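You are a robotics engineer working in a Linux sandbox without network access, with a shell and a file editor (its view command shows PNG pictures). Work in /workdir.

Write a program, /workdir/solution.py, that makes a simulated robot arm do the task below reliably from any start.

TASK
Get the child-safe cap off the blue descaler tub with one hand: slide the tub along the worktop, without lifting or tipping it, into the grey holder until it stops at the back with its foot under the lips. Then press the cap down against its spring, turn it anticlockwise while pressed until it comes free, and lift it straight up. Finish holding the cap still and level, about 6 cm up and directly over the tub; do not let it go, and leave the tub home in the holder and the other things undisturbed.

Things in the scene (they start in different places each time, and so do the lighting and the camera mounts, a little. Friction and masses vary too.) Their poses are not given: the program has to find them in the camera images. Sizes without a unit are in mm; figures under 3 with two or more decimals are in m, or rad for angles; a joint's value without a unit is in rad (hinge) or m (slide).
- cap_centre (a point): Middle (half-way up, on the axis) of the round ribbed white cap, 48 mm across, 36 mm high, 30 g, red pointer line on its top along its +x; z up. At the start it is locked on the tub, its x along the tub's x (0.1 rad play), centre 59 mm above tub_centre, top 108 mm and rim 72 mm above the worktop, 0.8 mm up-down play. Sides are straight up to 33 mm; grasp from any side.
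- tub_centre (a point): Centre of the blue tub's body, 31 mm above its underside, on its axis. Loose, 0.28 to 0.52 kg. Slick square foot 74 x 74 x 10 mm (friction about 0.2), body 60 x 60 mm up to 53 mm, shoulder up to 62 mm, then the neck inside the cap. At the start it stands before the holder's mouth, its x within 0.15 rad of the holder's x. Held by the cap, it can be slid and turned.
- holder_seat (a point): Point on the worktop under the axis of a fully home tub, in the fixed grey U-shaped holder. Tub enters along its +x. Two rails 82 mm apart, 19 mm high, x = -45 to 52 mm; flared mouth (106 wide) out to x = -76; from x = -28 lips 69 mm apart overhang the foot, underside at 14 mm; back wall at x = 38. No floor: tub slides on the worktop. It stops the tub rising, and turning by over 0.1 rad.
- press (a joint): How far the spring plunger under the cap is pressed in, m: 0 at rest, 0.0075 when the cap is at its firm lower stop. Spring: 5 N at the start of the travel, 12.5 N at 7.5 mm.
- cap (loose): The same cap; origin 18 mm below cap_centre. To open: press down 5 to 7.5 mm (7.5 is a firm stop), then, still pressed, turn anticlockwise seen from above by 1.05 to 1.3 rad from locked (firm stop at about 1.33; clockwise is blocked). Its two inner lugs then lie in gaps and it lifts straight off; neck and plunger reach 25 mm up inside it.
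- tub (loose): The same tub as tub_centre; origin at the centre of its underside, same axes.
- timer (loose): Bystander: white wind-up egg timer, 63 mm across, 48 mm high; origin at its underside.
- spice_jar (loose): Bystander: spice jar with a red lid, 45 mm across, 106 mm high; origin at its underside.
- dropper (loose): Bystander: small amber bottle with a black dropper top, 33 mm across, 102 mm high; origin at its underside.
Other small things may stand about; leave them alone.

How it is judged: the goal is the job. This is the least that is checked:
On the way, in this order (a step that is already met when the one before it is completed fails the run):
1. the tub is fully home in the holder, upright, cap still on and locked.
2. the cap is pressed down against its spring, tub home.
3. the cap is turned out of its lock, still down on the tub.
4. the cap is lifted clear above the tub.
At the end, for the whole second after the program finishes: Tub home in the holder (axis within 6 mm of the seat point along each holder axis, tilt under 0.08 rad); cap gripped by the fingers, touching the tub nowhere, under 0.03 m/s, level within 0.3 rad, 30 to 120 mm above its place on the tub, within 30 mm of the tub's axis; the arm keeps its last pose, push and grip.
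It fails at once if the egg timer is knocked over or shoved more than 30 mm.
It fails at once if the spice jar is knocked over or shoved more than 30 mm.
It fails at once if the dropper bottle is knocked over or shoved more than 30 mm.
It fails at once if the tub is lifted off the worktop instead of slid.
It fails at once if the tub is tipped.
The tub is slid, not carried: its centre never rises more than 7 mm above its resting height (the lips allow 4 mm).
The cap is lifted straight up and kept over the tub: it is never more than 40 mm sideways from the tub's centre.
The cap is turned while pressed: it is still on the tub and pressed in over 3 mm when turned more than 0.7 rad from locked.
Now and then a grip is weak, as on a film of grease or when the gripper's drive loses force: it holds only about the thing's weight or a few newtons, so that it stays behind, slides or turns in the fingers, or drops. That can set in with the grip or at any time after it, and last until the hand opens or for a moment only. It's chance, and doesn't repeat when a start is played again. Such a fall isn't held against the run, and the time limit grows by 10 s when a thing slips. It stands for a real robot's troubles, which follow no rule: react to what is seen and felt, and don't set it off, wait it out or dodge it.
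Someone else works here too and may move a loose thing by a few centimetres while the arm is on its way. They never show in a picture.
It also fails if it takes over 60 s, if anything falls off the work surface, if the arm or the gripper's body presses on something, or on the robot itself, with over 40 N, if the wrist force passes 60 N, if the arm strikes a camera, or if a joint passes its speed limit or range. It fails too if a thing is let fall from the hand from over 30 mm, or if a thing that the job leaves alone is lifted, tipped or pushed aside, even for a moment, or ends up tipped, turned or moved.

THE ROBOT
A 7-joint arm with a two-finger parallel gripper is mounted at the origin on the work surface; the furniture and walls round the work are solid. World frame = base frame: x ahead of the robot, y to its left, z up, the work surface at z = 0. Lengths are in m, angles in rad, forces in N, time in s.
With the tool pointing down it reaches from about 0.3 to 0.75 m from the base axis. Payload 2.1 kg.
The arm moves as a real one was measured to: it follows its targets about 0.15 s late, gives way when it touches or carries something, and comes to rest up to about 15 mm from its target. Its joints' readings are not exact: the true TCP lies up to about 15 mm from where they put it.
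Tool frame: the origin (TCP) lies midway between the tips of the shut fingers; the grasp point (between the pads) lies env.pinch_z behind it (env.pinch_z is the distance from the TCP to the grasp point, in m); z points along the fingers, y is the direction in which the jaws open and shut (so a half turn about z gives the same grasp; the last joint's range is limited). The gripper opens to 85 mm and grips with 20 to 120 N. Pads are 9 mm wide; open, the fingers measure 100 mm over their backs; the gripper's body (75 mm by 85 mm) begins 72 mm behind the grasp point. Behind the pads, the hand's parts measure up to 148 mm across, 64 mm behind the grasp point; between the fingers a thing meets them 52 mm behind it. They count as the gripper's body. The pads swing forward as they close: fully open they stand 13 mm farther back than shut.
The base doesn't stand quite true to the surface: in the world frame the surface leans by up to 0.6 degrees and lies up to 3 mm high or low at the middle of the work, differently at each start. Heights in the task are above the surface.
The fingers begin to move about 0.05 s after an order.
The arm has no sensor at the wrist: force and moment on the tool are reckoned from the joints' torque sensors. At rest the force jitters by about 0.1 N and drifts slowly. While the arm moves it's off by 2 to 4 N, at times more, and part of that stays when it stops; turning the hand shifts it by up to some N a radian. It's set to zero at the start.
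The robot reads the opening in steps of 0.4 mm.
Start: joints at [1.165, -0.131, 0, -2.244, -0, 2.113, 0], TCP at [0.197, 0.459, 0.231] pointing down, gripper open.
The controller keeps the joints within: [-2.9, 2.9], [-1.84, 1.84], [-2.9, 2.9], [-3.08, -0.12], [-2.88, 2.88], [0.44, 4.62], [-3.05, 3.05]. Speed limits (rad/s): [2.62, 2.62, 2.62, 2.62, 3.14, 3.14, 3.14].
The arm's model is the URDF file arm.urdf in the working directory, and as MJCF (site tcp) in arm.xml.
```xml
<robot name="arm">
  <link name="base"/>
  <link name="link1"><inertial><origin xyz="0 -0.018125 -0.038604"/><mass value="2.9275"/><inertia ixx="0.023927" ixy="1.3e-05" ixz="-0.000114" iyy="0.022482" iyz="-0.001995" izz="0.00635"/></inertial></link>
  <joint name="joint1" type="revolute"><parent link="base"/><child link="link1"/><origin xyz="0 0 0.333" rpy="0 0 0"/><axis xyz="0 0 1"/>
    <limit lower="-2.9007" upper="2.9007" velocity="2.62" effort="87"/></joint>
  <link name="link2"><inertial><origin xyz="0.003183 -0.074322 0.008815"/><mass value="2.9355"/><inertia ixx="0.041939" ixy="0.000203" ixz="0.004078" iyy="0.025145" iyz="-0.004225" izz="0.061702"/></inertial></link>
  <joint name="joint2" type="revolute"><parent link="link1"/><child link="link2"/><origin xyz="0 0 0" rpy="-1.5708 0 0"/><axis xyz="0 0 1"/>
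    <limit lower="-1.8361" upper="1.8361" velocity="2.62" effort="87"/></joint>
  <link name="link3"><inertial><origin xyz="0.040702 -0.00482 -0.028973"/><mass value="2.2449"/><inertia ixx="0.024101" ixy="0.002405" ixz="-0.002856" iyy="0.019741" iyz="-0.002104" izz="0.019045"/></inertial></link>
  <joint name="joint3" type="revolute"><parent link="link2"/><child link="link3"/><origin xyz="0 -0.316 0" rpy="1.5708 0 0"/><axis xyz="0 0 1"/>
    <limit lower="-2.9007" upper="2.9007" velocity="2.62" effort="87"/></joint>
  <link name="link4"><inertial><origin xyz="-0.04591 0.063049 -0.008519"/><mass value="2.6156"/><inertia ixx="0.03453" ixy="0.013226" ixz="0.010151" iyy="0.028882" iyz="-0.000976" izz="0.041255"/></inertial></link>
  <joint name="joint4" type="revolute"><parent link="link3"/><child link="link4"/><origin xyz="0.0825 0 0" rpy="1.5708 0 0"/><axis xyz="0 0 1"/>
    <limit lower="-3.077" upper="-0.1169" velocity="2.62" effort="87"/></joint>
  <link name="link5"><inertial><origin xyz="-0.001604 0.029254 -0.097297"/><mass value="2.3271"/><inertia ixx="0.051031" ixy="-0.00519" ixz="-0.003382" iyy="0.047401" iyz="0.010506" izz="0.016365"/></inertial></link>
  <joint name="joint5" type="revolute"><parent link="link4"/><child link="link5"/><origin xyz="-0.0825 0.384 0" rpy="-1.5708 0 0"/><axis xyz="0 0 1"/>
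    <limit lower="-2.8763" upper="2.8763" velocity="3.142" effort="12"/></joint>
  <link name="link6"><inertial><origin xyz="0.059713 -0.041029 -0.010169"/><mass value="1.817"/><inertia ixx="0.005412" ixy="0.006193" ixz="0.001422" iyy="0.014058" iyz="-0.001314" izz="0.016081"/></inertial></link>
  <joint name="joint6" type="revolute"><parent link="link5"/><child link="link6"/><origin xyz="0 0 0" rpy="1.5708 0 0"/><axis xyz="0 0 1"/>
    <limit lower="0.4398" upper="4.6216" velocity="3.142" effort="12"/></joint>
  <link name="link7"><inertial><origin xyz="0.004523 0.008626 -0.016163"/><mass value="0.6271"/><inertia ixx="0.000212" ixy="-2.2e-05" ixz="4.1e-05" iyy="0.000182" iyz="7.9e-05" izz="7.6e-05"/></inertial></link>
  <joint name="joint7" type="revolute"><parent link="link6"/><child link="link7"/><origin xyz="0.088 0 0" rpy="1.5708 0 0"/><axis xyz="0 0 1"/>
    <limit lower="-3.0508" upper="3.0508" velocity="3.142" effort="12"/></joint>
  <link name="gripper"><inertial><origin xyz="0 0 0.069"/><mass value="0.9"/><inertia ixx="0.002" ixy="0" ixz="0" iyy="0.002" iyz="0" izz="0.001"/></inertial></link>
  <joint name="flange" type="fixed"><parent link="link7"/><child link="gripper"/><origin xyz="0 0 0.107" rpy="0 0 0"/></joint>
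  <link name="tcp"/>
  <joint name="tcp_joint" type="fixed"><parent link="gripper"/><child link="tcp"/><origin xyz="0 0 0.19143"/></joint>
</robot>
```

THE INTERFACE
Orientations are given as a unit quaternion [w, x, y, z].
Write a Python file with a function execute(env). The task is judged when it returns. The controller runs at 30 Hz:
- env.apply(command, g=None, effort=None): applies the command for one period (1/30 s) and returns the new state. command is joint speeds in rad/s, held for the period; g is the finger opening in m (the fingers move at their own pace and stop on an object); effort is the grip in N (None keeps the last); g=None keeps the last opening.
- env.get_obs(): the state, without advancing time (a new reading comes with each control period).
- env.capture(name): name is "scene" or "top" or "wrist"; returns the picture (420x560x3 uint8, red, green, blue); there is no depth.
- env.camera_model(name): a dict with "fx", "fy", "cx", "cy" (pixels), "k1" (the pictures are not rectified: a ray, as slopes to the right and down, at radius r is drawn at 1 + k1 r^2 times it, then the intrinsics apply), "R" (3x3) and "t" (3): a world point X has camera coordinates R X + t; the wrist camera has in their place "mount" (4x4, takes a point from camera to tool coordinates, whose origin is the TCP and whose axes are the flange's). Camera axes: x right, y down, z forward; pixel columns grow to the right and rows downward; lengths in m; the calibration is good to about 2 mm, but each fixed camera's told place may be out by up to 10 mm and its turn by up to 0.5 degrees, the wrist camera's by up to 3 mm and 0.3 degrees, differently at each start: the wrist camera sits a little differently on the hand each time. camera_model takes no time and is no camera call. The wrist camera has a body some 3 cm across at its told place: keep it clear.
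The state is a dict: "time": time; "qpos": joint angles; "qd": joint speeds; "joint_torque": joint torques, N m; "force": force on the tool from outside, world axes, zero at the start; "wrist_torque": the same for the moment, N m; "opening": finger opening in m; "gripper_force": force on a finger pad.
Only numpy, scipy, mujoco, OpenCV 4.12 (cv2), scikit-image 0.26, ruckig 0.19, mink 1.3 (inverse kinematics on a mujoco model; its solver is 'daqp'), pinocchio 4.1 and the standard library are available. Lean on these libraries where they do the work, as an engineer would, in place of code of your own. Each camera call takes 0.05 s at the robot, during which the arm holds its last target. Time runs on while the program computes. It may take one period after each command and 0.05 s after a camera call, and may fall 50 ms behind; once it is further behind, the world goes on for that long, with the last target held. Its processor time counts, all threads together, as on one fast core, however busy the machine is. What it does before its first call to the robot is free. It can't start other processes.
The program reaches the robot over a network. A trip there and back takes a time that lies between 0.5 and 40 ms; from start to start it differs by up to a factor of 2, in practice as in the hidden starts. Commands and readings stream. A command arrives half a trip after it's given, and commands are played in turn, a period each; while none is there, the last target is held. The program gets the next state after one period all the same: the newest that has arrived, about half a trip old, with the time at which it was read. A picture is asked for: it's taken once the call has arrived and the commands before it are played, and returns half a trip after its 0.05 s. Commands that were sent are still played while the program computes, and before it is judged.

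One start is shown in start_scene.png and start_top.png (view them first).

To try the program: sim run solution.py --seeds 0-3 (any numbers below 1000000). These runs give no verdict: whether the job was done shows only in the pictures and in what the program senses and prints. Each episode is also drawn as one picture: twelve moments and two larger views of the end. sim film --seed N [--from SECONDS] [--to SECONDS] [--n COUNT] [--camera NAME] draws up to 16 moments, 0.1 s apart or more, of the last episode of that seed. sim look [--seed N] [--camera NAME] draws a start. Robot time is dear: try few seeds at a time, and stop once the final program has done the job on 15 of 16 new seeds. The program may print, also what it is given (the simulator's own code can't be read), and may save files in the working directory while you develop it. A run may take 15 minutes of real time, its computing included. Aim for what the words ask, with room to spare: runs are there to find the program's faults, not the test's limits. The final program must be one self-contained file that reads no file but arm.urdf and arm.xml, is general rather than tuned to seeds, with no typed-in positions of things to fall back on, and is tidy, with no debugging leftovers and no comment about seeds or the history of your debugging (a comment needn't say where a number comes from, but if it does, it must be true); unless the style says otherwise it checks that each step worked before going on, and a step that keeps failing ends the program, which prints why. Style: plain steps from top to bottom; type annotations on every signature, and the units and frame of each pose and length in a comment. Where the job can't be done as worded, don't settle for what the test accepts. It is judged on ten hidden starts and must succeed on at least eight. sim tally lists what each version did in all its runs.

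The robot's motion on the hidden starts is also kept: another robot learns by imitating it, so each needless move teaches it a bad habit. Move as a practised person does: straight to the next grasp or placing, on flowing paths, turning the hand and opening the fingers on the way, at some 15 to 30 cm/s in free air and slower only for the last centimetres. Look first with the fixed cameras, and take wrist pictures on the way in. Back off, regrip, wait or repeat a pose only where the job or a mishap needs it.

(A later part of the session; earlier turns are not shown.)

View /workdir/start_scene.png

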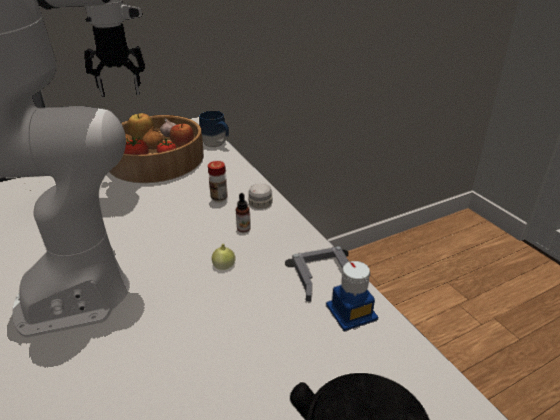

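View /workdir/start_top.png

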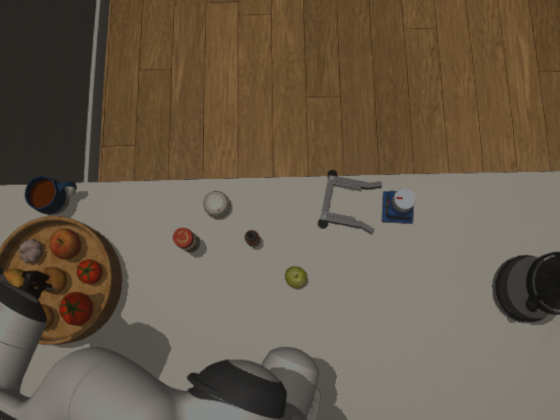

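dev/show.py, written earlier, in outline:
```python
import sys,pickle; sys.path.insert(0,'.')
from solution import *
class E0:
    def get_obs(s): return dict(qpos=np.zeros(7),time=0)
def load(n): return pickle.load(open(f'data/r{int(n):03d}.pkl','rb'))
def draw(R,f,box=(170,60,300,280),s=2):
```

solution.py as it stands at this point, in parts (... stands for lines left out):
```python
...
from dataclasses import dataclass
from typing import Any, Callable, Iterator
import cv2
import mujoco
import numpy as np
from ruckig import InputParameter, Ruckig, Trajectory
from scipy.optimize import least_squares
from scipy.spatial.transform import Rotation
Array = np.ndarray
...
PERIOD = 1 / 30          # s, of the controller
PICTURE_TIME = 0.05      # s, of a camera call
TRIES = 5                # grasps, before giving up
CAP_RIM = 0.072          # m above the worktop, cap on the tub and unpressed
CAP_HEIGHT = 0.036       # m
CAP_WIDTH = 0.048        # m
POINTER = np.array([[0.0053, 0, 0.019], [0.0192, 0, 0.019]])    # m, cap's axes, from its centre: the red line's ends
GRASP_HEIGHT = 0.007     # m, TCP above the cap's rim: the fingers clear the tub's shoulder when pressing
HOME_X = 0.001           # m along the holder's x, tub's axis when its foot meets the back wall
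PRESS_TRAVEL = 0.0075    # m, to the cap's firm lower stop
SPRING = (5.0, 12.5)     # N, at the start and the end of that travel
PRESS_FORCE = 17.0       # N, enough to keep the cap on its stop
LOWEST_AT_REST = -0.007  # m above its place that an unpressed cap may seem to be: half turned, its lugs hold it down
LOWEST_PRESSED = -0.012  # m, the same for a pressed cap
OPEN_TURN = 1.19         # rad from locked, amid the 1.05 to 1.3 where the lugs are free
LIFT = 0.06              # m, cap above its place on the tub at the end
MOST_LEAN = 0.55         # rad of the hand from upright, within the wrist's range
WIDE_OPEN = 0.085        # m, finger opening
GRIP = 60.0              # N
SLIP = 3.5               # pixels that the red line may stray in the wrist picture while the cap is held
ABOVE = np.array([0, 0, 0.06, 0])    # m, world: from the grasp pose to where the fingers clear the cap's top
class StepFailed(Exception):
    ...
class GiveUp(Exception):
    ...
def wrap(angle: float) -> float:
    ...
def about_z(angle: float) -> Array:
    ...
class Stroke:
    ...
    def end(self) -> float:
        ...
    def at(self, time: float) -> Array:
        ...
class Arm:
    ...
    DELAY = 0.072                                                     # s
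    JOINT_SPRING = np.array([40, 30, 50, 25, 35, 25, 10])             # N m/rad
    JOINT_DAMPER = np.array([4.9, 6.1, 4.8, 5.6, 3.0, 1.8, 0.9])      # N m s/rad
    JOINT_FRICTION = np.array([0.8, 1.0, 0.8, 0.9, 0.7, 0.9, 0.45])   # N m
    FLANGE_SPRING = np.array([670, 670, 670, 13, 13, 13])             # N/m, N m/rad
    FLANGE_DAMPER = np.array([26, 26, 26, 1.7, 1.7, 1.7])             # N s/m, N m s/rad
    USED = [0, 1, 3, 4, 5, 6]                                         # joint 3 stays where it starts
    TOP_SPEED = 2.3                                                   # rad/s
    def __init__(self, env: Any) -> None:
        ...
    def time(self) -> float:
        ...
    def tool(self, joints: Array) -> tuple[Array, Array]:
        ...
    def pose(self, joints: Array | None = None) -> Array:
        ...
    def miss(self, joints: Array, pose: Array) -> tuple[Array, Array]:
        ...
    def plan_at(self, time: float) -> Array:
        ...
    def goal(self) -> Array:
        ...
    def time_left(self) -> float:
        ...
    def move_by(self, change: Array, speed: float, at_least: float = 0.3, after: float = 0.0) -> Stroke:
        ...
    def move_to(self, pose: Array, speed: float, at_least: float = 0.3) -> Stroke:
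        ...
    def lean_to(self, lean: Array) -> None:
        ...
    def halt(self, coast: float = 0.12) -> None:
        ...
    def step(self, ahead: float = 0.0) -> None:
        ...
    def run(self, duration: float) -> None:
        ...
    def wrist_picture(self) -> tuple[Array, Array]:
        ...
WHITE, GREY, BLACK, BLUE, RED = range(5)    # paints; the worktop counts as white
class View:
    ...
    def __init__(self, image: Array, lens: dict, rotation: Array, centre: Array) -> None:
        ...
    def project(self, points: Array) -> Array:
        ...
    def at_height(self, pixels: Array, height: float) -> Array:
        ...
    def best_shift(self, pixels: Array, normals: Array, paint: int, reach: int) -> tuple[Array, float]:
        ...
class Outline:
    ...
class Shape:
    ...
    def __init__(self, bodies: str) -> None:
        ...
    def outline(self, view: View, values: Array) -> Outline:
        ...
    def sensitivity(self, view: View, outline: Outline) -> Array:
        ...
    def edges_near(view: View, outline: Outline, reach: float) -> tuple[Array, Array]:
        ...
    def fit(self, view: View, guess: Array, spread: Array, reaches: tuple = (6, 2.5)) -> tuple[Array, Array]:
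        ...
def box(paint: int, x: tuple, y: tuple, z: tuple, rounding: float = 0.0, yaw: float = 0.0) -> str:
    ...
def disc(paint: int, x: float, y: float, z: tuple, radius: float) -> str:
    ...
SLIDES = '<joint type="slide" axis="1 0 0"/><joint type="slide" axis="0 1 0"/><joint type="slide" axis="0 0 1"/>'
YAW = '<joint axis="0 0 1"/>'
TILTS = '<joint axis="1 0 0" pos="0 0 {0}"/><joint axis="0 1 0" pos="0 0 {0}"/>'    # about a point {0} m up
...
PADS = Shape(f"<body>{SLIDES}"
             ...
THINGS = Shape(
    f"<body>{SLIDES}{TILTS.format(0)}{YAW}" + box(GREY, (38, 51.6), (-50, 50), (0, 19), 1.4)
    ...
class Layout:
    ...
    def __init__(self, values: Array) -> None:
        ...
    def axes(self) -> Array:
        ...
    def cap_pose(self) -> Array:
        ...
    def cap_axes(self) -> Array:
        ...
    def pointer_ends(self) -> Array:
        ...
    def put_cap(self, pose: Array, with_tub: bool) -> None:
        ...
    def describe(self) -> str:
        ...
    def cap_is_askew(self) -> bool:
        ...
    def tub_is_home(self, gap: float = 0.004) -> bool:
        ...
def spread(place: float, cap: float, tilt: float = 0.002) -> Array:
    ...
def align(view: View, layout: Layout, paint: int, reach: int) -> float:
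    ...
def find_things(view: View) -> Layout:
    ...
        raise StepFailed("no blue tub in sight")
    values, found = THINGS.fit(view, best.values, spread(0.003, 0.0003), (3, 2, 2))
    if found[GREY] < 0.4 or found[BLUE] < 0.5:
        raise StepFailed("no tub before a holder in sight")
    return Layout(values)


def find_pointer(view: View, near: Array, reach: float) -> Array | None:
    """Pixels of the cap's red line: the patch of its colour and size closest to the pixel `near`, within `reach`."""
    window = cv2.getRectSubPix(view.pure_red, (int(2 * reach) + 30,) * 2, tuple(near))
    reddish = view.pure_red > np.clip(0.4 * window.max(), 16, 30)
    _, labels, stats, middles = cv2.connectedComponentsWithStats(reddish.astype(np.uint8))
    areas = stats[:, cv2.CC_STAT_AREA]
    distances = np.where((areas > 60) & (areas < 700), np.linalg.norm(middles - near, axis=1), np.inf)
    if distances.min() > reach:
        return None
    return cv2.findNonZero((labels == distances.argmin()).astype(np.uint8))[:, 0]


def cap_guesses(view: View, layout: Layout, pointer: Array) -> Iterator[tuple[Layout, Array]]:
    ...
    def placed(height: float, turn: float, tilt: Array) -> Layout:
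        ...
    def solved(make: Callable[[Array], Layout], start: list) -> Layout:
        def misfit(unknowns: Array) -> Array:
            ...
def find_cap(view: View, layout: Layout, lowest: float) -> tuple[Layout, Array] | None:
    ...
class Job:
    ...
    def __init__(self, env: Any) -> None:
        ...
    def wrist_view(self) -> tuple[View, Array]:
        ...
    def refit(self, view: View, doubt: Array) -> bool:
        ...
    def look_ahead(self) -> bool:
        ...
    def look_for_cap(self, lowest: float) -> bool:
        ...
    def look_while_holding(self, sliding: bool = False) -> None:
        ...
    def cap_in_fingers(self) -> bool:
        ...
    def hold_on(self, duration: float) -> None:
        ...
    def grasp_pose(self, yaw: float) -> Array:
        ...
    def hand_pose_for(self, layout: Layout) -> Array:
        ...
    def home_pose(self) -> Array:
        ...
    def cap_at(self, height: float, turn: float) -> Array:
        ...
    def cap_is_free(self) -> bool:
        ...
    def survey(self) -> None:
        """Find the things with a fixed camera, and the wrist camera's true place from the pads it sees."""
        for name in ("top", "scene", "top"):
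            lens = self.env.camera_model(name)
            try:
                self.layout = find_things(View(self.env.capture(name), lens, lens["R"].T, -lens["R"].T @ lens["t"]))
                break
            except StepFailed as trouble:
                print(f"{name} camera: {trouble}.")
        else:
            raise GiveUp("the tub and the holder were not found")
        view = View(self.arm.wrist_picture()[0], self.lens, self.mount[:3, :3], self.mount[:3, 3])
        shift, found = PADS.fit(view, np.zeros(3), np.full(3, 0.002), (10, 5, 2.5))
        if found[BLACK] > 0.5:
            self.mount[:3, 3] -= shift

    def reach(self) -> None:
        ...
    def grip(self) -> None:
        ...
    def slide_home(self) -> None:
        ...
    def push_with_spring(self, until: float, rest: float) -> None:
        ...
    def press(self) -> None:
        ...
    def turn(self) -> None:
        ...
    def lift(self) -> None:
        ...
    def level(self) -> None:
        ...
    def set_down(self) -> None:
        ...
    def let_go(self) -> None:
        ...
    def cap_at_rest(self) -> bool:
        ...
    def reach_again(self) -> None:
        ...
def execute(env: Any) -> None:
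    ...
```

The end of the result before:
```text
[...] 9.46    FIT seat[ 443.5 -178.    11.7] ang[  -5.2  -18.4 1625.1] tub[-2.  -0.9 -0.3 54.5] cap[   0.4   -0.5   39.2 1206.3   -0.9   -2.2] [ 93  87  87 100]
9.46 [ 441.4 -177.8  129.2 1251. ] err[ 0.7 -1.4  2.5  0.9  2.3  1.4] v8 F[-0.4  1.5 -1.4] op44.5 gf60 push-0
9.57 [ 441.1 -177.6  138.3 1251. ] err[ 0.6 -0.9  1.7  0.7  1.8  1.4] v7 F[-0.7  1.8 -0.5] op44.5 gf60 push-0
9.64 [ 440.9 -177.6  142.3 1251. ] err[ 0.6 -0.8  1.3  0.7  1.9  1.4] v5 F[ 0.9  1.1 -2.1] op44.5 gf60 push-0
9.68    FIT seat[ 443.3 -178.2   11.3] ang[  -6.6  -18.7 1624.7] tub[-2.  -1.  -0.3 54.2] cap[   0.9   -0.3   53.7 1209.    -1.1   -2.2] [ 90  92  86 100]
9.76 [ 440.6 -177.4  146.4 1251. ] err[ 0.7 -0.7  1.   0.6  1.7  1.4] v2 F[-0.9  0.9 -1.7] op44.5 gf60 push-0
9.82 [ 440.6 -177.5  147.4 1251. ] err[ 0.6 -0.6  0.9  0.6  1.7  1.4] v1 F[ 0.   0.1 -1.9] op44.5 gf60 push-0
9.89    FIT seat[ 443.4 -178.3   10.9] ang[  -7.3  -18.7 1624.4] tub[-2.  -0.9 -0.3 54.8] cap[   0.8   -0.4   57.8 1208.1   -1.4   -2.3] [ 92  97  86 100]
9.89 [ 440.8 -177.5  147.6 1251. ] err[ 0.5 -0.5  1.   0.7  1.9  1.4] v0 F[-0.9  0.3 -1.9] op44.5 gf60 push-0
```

```bash
cd /workdir && cat > dev/turn.py <<'E'
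import sys; sys.path.insert(0,'dev')
from show import *
import glob
for n in sys.argv[1:]:
    R=load(n); ev=R['ev']
    ts=[t for t,e in ev if e=='turn']
    if not ts: continue
    t0=ts[0]; t1=min(t for t,e in ev if t>t0)
    F=[f for f in R['fits'] if t0-0.15<R['pics'][f[0]][2]['time']<t1]
    a,b=F[0][5]*1000,F[-1][5]*1000
    a=np.pad(a,(0,16-len(a)));b=np.pad(b,(0,16-len(b)))
    H=about_z(-a[5]/1000)
    L=[l for l in R['log'] if t0<l[0]['time']<t1]
    e=lambda l:(H@A.miss(l[0]['qpos'],np.r_[l[2],0,0][:6])[0][:3]*1000)[:2]
    print(n,'dseat',(H@(b-a)[:3])[:2],'dtilt',(H@np.r_[(b-a)[3:5],0])[:2],'tub',a[6:8],b[6:8],'turn %.0f'%b[13],'err',e(L[0]),e(L[-1]),'F',(H@L[0][0]['force'])[:2],(H@L[-1][0]['force'])[:2])
E
python dev/turn.py $(seq 1 23)
```

```text
Traceback (most recent call last):
  File "/workdir/dev/turn.py", line 5, in <module>
    R=load(n); ev=R['ev']
  File "/workdir/dev/show.py", line 7, in load
    def load(n): return pickle.load(open(f'data/r{int(n):03d}.pkl','rb'))
                                    ~~~~^^^^^^^^^^^^^^^^^^^^^^^^^^^^^^^^
FileNotFoundError: [Errno 2] No such file or directory: 'data/r001.pkl'
```

```bash
cd /workdir && python dev/turn.py $(ls data | grep '^r' | tr -dc '0-9\n')
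```

```text
003 dseat [0.3 0.1] dtilt [ 7.5 -2.8] tub [1.7 0.1] [2.4 1.4] turn 1176 err [-1.8 -1. ] [-2.  -0.9] F [-1.4  6.2] [ 0.9 -0.6]
004 dseat [ 0.2 -0.2] dtilt [ 5.7 -1.7] tub [1.5 0.6] [2.1 1.7] turn 1202 err [-1.5 -0.5] [-1.4 -0.5] F [-2.9  2.1] [-2.1 -0.6]
005 dseat [-0.2  0.3] dtilt [ 6.  -1.8] tub [ 1.6 -0.1] [2.1 0.6] turn 1186 err [-1.5 -0.5] [-1.6 -0.1] F [-3.   5.8] [-2.2  0.7]
006 dseat [ 0.2 -0.1] dtilt [-2.5 -6. ] tub [ 0.6 -0.3] [1.4 0.6] turn 1189 err [-1.5 -0. ] [-1.7 -0.4] F [-3.8 -2.7] [0.5 2. ]
007 dseat [ 0.3 -0. ] dtilt [ 0.8 -5.7] tub [ 0.3 -2. ] [ 0.8 -0.5] turn 1202 err [-1.6 -0.8] [-1.5 -0.9] F [ 2.5 -1.8] [ 4.4 -0.5]
008 dseat [0.4 0.3] dtilt [ 4.5 -9.9] tub [0.6 0. ] [1.3 1.3] turn 1188 err [-1. -0.] [-0.8 -0.2] F [-3.1 -1.8] [1.1 0.6]
009 dseat [-0.1 -0.1] dtilt [ 2.9 -1. ] tub [ 0.5 -2.3] [ 1.1 -1.1] turn 1188 err [-1.8 -1. ] [-1.6 -1.1] F [-3.1 -4.6] [-2.1  0.4]
010 dseat [3.6 1.8] dtilt [ 3.7 -5.3] tub [0.6 0. ] [0.8 0.9] turn 1196 err [-1.1 -0.8] [-2.7 -2.6] F [5.1 1.3] [ 3.  -0.8]
011 dseat [-0.1 -0.1] dtilt [-0.4 -1.7] tub [0.7 0.5] [0.7 0.6] turn 199 err [-1.2  0.5] [-1.5 -0.4] F [-4.3 -0.9] [-7.  -0.2]
012 dseat [6.8 0.9] dtilt [  1.5 -15.8] tub [ 0.6 -1.6] [ 0.5 -0.9] turn 1004 err [-1.3 -0.9] [-4.7 -5.1] F [0.9 0.4] [ 0.6 -1.6]
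013 dseat [-0.2  0.5] dtilt [ 2.5 -7. ] tub [ 0.5 -0.5] [1.2 0.1] turn 1030 err [-1.4 -0.1] [-1.  -2.7] F [-0.7 -0.9] [ 0.3 -0. ]
014 dseat [-0.3  0.4] dtilt [ 4.6 -6.2] tub [ 0.6 -0.4] [1.2 0.4] turn 1217 err [-1.4 -0. ] [-1.1 -0.5] F [-0.5 -1.2] [0.5 0.8]
015 dseat [ 0.2 -0.2] dtilt [ 1.6 -9.4] tub [-0.2 -0.7] [0.7 0.7] turn 1196 err [-1.5 -1. ] [-1.  -1.6] F [-0.4  0.7] [-0.1  3.6]
016 dseat [-0.4  0.1] dtilt [3.9 0.4] tub [0.6 2.3] [1.2 3.8] turn 1188 err [-1.4 -0.6] [-0.9 -0.9] F [ 4.5 -3.6] [ 1.2 -0.1]
017 dseat [ 0.1 -0.2] dtilt [-1.4 -2.3] tub [0.7 0.3] [1.4 1.6] turn 1194 err [-1.9  0.1] [-2.1 -0.5] F [-0.2 -1.1] [1.8 0.1]
018 dseat [-0. -3.] dtilt [ 0.6 -9.8] tub [ 0.6 -1.1] [1.5 0.9] turn 1202 err [-1.2 -0.7] [-0.7 -0.6] F [-2.5 -2.9] [-1.7 -0.8]
019 dseat [-0.3  0.5] dtilt [ 4.2 -5.9] tub [ 0.5 -0.5] [1.2 0.2] turn 1216 err [-1.4 -0.1] [-1.  -0.7] F [-0.6 -1.1] [0.5 1.2]
020 dseat [0.1 0.4] dtilt [ 1.2 -6.2] tub [ 0.6 -1.8] [ 1.3 -2.3] turn 1013 err [-1.4 -1. ] [-1.3 -1.5] F [0.2 3.9] [-2.1 -2.1]
021 dseat [-0.2 -2.8] dtilt [  2.4 -10.9] tub [ 0.6 -2.6] [1.4 0.1] turn 1204 err [-0.8 -1.6] [-1.  -0.5] F [-4.6 -1.5] [-1.2 -0.4]
022 dseat [ 0.1 -0.2] dtilt [-1.8 -2.8] tub [0.7 0.3] [1.4 1.6] turn 1195 err [-1.8  0.1] [-2.  -0.4] F [-0.1 -1.4] [2.5 0.5]
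023 dseat [8.  2.8] dtilt [  4.7 -16.5] tub [ 0.6 -1.1] [-1.9 -1.2] turn 1165 err [-1.3 -0.8] [-4.2 -0.8] F [-1.9 -1.6] [3.4 4.1]
```

```bash
cd /workdir && cat > dev/pads.py <<'E'
import sys; sys.path.insert(0,'dev')
from show import *
ims=[]
for n in sys.argv[1:]:
    R=load(n); c=R['cams']['wrist']; M=np.array(c['mount'])
    im=[p for p in R['pics'] if p[0]=='wrist'][0][1]
    v=View(im,c,M[:3,:3],M[:3,3])
    s,f=PADS.fit(v,np.zeros(3),np.full(3,.002),(10,5,2.5))
    print(n,'used',(R['mount']-M)[:3,3]*1000,'now',-s*1000,round(f[BLACK],2),'told',M[:3,3]*1000)
    x,y,w,h,k=150,200,300,170,2
    a=cv2.resize((255*(im[y:y+h,x:x+w,::-1]/255.)**.6).astype(np.uint8),None,fx=k,fy=k,interpolation=cv2.INTER_CUBIC)
    for val,col in((np.zeros(3),(0,0,255)),(s,(0,255,0))):
        for p in PADS.outline(v,val).pixels: cv2.circle(a,tuple(np.round((p-[x,y]+.5)*k-.5).astype(int)),0,col,-1)
    cv2.putText(a,n,(5,20),0,.7,(0,0,255),2); ims.append(a)
sheet(ims,3)
E
python dev/pads.py $(ls data | grep '^r' | tr -dc '0-9\n'); python dev/pads.py 9 10 12 13 18 23 >/dev/null
```

View /workdir/dev/a.png

```text
002 used [-2.8 -0.   2. ] now [-2.8 -0.   2. ] 0.95 told [ -72.3   25.7 -173.3]
003 used [-2.3 -3.   1.7] now [-2.3 -3.   1.7] 0.96 told [ -72.3   25.7 -173.3]
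004 used [-1.1 -0.9  1.6] now [-1.1 -0.9  1.6] 0.93 told [ -72.3   25.7 -173.3]
005 used [-3.5 -0.6  1.6] now [-3.5 -0.6  1.6] 0.93 told [ -72.3   25.7 -173.3]
006 used [-1.3 -0.1  1.1] now [-1.3 -0.1  1.1] 0.91 told [ -72.3   25.7 -173.3]
007 used [-0.5 -0.9 -0.1] now [-0.5 -0.9 -0.1] 0.95 told [ -72.3   25.7 -173.3]
008 used [-1.2 -1.7  2.1] now [-1.2 -1.7  2.1] 0.95 told [ -72.3   25.7 -173.3]
009 used [ 0.7 -0.3  1. ] now [ 0.7 -0.3  1. ] 0.95 told [ -72.3   25.7 -173.3]
010 used [ 1.5 -1.   0.7] now [ 1.5 -1.   0.7] 0.59 told [ -72.3   25.7 -173.3]
011 used [-1.1  0.2  2. ] now [-1.1  0.2  2. ] 0.95 told [ -72.3   25.7 -173.3]
012 used [ 3.9 -1.1 -0.1] now [ 3.9 -1.1 -0.1] 0.54 told [ -72.3   25.7 -173.3]
013 used [-3.5 -0.1  1.3] now [-3.5 -0.1  1.3] 0.96 told [ -72.3   25.7 -173.3]
014 used [-3.5 -0.1  1.5] now [-3.5 -0.1  1.5] 0.95 told [ -72.3   25.7 -173.3]
015 used [-0.4 -1.2  0.9] now [-0.4 -1.2  0.9] 0.95 told [ -72.3   25.7 -173.3]
016 used [-1.3  0.5  0.4] now [-1.3  0.5  0.4] 0.91 told [ -72.3   25.7 -173.3]
017 used [-2.5 -0.3  1.8] now [-2.5 -0.3  1.8] 0.95 told [ -72.3   25.7 -173.3]
018 used [-2.9 -1.8 -0.4] now [-2.9 -1.8 -0.4] 0.64 told [ -72.3   25.7 -173.3]
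019 used [-3.5 -0.1  1.3] now [-3.5 -0.1  1.3] 0.96 told [ -72.3   25.7 -173.3]
020 used [-2.8 -1.5  1.2] now [-2.8 -1.5  1.2] 0.89 told [ -72.3   25.7 -173.3]
021 used [-2.9 -1.8 -0.4] now [-2.9 -1.8 -0.4] 0.64 told [ -72.3   25.7 -173.3]
022 used [-2.5 -0.3  1.8] now [-2.5 -0.3  1.8] 0.95 told [ -72.3   25.7 -173.3]
023 used [ 2.9 -1.   0.2] now [ 2.9 -1.   0.2] 0.59 told [ -72.3   25.7 -173.3]
```

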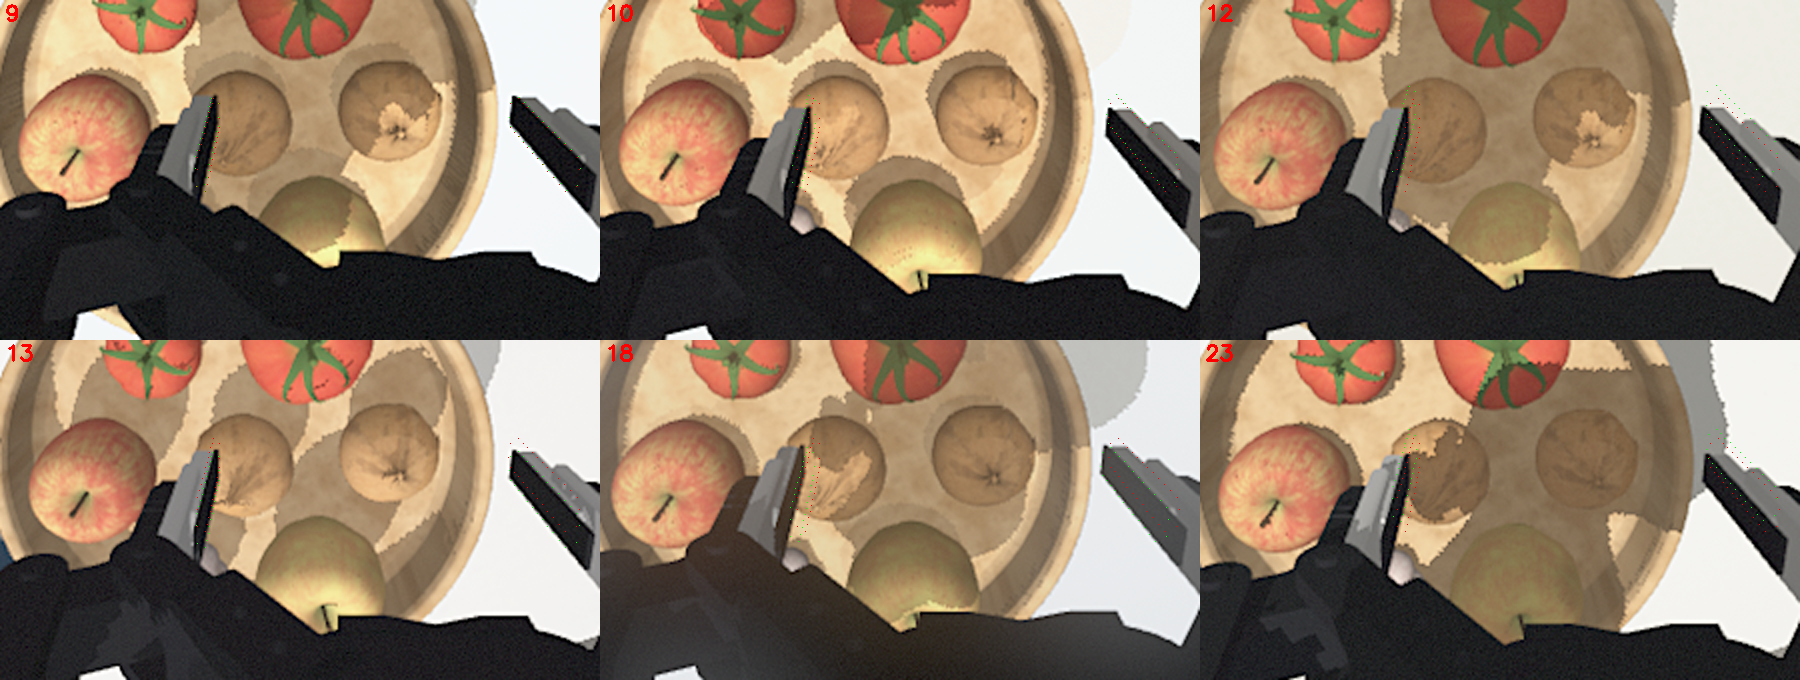

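```bash
cd /workdir && sim look --seed 100 --camera wrist; ls pics | grep -i look | head -5; ls pics | grep -i wrist | head; python - <<'E'
import sys; sys.path.insert(0,'dev')
from show import *
import time
for n in [2,3,4,5,6,7,8,9,10,11,12,13,15,16,17,18,20,23]:
    R=load(n); c=R['cams']['wrist']; M=np.array(c['mount'])
    im=[p for p in R['pics'] if p[0]=='wrist'][0][1]
    v=View(im,c,M[:3,:3],M[:3,3])
    t=time.time()
    fits=[PADS.fit(v,np.array([x,y,0.]),np.full(3,.002),(6,3,2.5)) for x in (-.003,0,.003) for y in (-.002,.002)]
    t=time.time()-t
    s,f=max(fits,key=lambda r:r[1][BLACK])
    print(n,-s*1000,round(f[BLACK],2),[int(100*r[1][BLACK]) for r in fits],'%.3f'%t, c['fx'],c['cx'],c['k1'])
E
```

```text
picture: /workdir/pics/look_61.png
look_1.png
look_10.png
look_11.png
look_12.png
look_13.png
2 [-2.8 -0.   2.1] 0.95 [46, 30, 48, 57, 69, 94] 0.027 294.9333268112389 288.143883531158 -0.0015114180937117717
3 [-2.3 -3.   1.8] 0.95 [17, 46, 17, 94, 21, 94] 0.027 294.9333268112389 288.143883531158 -0.0015114180937117717
4 [-1.1 -0.9  1.6] 0.93 [53, 55, 21, 92, 66, 92] 0.027 294.9333268112389 288.143883531158 -0.0015114180937117717
5 [-3.6 -0.6  1.6] 0.93 [41, 50, 64, 73, 64, 92] 0.029 294.9333268112389 288.143883531158 -0.0015114180937117717
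6 [-1.3 -0.1 -0.1] 0.89 [57, 55, 55, 58, 66, 89] 0.027 294.9333268112389 288.143883531158 -0.0015114180937117717
7 [-0.4 -1.  -0. ] 0.95 [55, 94, 60, 94, 67, 94] 0.029 294.9333268112389 288.143883531158 -0.0015114180937117717
8 [-1.2 -1.7  2.1] 0.95 [50, 58, 32, 94, 66, 94] 0.027 294.9333268112389 288.143883531158 -0.0015114180937117717
9 [ 0.7 -0.3  1. ] 0.95 [58, 66, 64, 94, 64, 55] 0.028 294.9333268112389 288.143883531158 -0.0015114180937117717
10 [-2.1 -2.1  0.4] 0.93 [37, 60, 35, 91, 42, 92] 0.027 294.9333268112389 288.143883531158 -0.0015114180937117717
11 [-1.2  0.2  2.1] 0.95 [46, 46, 94, 94, 94, 94] 0.027 294.9333268112389 288.143883531158 -0.0015114180937117717
12 [-2.9 -2.9  0.5] 0.96 [32, 48, 32, 96, 30, 96] 0.027 294.9333268112389 288.143883531158 -0.0015114180937117717
13 [-3.6 -0.1  1.3] 0.95 [48, 42, 62, 69, 94, 69] 0.027 294.9333268112389 288.143883531158 -0.0015114180937117717
15 [-0.3 -1.3 -0. ] 0.93 [39, 92, 66, 92, 64, 92] 0.027 294.9333268112389 288.143883531158 -0.0015114180937117717
16 [-1.3  0.5  0.5] 0.89 [48, 57, 89, 57, 89, 89] 0.027 294.9333268112389 288.143883531158 -0.0015114180937117717
17 [-2.5 -0.3  1.8] 0.95 [33, 58, 44, 94, 94, 94] 0.027 294.9333268112389 288.143883531158 -0.0015114180937117717
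18 [-0.8 -3.8  0.4] 0.89 [23, 48, 25, 89, 62, 85] 0.027 294.9333268112389 288.143883531158 -0.0015114180937117717
20 [-2.9 -1.5  0.8] 0.89 [32, 46, 21, 87, 62, 89] 0.027 294.9333268112389 288.143883531158 -0.0015114180937117717
23 [-4.  -2.6  2.1] 0.95 [14, 58, 39, 53, 35, 94] 0.027 294.9333268112389 288.143883531158 -0.0015114180937117717
```

```bash
cd /workdir && python - <<'E'
import re
s=open('solution.py').read()
s=s.replace('''def find_pointer(view''','''def find_pads(view: View) -> Array:
    """How far (m, tool frame) the open fingers' pads seem to be from their place, in a wrist view in that frame."""
    outline = PADS.outline(view, np.zeros(3))
    shift, _ = view.best_shift(outline.pixels, outline.normals, BLACK, 16)
    middle = outline.pixels.mean(0)
    before, after = view.at_height(np.array([middle, middle + shift]), outline.points[:, 2].mean())
    offset, found = PADS.fit(view, after - before, np.full(3, 0.002), (5, 3, 2.5))
    if found[BLACK] < 0.75:
        print("The pads are not seen clearly: the wrist camera's told place is used.")
        return np.zeros(3)
    return offset


def find_pointer(view''',1)
s=s.replace('''        shift, found = PADS.fit(view, np.zeros(3), np.full(3, 0.002), (10, 5, 2.5))
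        if found[BLACK] > 0.5:
            self.mount[:3, 3] -= shift
''','''        self.mount[:3, 3] -= find_pads(view)
''')
open('solution.py','w').write(s)
E
for s in $(seq 300 339); do sim look --seed $s --camera wrist | awk '{print $2}'; done > dev/wl.txt; head -2 dev/wl.txt
cat > dev/pads2.py <<'E'
import sys; sys.path.insert(0,'dev')
from show import *
import time
f0=PADS.fit; last=[]
def fit(*a): r=f0(*a); last.append(r[1][BLACK]); return r
PADS.fit=fit
c=load(23)['cams']['wrist']; M=np.array(c['mount'])
ims=[(n,[p for p in load(n)['pics'] if p[0]=='wrist'][0][1]) for n in [2,3,4,5,6,7,8,9,10,11,12,13,15,16,17,18,20,23]]
ims+=[(f[-7:],cv2.imread(f)[...,::-1].copy()) for f in open('dev/wl.txt').read().split()]
rng=np.random.default_rng(0)
for n,im in ims:
    if im.shape[:2]!=(420,560): im=cv2.resize(im,(560,420),interpolation=cv2.INTER_AREA)
    v=View(im,c,M[:3,:3],M[:3,3]); t=time.time(); s=find_pads(v); t=time.time()-t; m=last[-1]
    old=f0(v,np.zeros(3),np.full(3,.002),(10,5,2.5))[1][BLACK]
    errs=[]
    for k in range(6):
        d=rng.uniform(-.002,.002,3); errs.append(np.abs(find_pads(View(im,c,M[:3,:3],M[:3,3]+d))-d-s)[:2].max()*1000)
    print(n,-s*1000,'%.2f old %.2f  %.3fs worst xy with other told places %.1f'%(m,old,t,max(errs)))
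E
python dev/pads2.py
```

```text
/workdir/pics/look_62.png
/workdir/pics/look_63.png
2 [-2.8 -0.   2.1] 0.95 old 0.95  0.030s worst xy with other told places 0.0
3 [-2.3 -3.   1.8] 0.95 old 0.96  0.009s worst xy with other told places 0.1
4 [-1.1 -0.9  1.6] 0.93 old 0.93  0.008s worst xy with other told places 0.0
5 [-3.6 -0.6  1.6] 0.93 old 0.68  0.008s worst xy with other told places 0.0
6 [-1.3 -0.   1.1] 0.89 old 0.91  0.008s worst xy with other told places 0.0
7 [-0.5 -0.9 -0.1] 0.95 old 0.95  0.008s worst xy with other told places 0.0
8 [-1.3 -1.7  2.1] 0.96 old 0.95  0.008s worst xy with other told places 0.0
9 [ 0.7 -0.3  1. ] 0.95 old 0.95  0.008s worst xy with other told places 0.0
10 [-2.1 -2.1  0.4] 0.93 old 0.59  0.008s worst xy with other told places 0.1
11 [-1.2  0.2  2. ] 0.95 old 0.95  0.008s worst xy with other told places 0.0
12 [-2.9 -2.9  0.5] 0.96 old 0.54  0.008s worst xy with other told places 0.0
13 [-3.6 -0.1  1.3] 0.96 old 0.96  0.008s worst xy with other told places 0.0
15 [-0.4 -1.2  1.3] 0.93 old 0.95  0.008s worst xy with other told places 0.0
16 [-1.4  0.5  0.5] 0.89 old 0.89  0.008s worst xy with other told places 0.1
17 [-2.5 -0.3  1.8] 0.95 old 0.95  0.008s worst xy with other told places 0.0
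18 [-0.8 -3.8  0.4] 0.89 old 0.64  0.008s worst xy with other told places 0.0
20 [-2.9 -1.5  0.9] 0.89 old 0.89  0.008s worst xy with other told places 0.0
23 [-4.  -2.6  2.1] 0.95 old 0.59  0.008s worst xy with other told places 0.0
_62.png [-2.3  0.4  1.2] 0.89 old 0.91  0.008s worst xy with other told places 0.0
_63.png [-2.4 -1.6  1. ] 0.95 old 0.95  0.008s worst xy with other told places 0.0
_64.png [-4.1 -0.9  1.7] 0.96 old 0.62  0.008s worst xy with other told places 0.0
_65.png [-0.1  0.5  1.8] 0.98 old 0.98  0.008s worst xy with other told places 0.0
_66.png [ 0.7 -2.6  1. ] 0.93 old 0.93  0.008s worst xy with other told places 0.0
_67.png [-0.6 -0.2  0.8] 0.95 old 0.95  0.008s worst xy with other told places 0.0
_68.png [-2.6 -0.   1.3] 0.95 old 0.95  0.008s worst xy with other told places 0.0
_69.png [0.6 2.  1.2] 0.96 old 0.77  0.008s worst xy with other told places 0.0
_70.png [ 1.5 -3.   1.6] 0.96 old 0.59  0.008s worst xy with other told places 0.0
_71.png [ 0.5 -1.9  1.3] 0.93 old 0.93  0.008s worst xy with other told places 0.0
_72.png [-0.1 -1.8  1.3] 0.98 old 0.98  0.008s worst xy with other told places 0.0
_73.png [-0.9 -1.3  0. ] 0.96 old 0.96  0.008s worst xy with other told places 0.0
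_74.png [-1.3  1.   1.8] 0.95 old 0.95  0.008s worst xy with other told places 0.0
_75.png [ 1.3 -1.3  1.1] 0.93 old 0.93  0.008s worst xy with other told places 0.0
_76.png [-0.7 -2.1  0.4] 0.88 old 0.88  0.008s worst xy with other told places 0.0
_77.png [-2.3 -0.4  1.6] 0.95 old 0.95  0.008s worst xy with other told places 0.0
_78.png [ 1.1 -0.6  0.5] 0.89 old 0.91  0.008s worst xy with other told places 0.0
_79.png [-3.1 -0.9  1.8] 0.95 old 0.95  0.008s worst xy with other told places 0.0
_80.png [-1.9 -0.8  1.7] 0.96 old 0.96  0.008s worst xy with other told places 0.0
_81.png [-2.5 -1.2  0.3] 0.95 old 0.95  0.008s worst xy with other told places 0.0
_82.png [ 0.7 -2.5  1.7] 0.95 old 0.95  0.008s worst xy with other told places 0.0
_83.png [-0.4 -4.1  1.4] 0.89 old 0.91  0.008s worst xy with other told places 0.0
_84.png [-3.5 -1.2  1.3] 0.96 old 0.70  0.008s worst xy with other told places 0.0
_85.png [-0.   0.   0.8] 0.96 old 0.96  0.008s worst xy with other told places 0.0
_86.png [-0.  -1.6  0.7] 0.95 old 0.95  0.008s worst xy with other told places 0.0
_87.png [-0.1  1.   1.5] 0.96 old 0.96  0.008s worst xy with other told places 0.0
_88.png [-2.2  1.2  1.7] 0.95 old 0.96  0.008s worst xy with other told places 0.0
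_89.png [-2.2  0.4  1.4] 0.95 old 0.95  0.008s worst xy with other told places 0.0
_90.png [-0.3  1.3  1.6] 0.95 old 0.95  0.008s worst xy with other told places 0.0
_91.png [-1.6  0.5  1.9] 0.96 old 0.95  0.008s worst xy with other told places 0.0
_92.png [ 1.3 -1.1  0.7] 0.96 old 0.96  0.008s worst xy with other told places 0.0
_93.png [-1.1 -2.7  1.4] 0.93 old 0.93  0.008s worst xy with other told places 0.0
_94.png [ 0.7 -1.   0.8] 0.91 old 0.91  0.008s worst xy with other told places 0.0
_95.png [-1.3 -2.9  0.5] 0.91 old 0.95  0.008s worst xy with other told places 0.0
_96.png [ 0.8 -0.9  1.9] 0.95 old 0.95  0.008s worst xy with other told places 0.0
_97.png [-1.2  0.8  1.8] 0.95 old 0.95  0.008s worst xy with other told places 0.0
_98.png [-3.3 -0.5  0.9] 0.95 old 0.95  0.008s worst xy with other told places 0.0
_99.png [-3.6 -1.3  0.8] 0.96 old 0.64  0.008s worst xy with other told places 0.0
100.png [-1.9 -1.3  1. ] 0.95 old 0.95  0.008s worst xy with other told places 0.0
101.png [-0.4 -1.2  1.4] 0.89 old 0.89  0.008s worst xy with other told places 0.0
```

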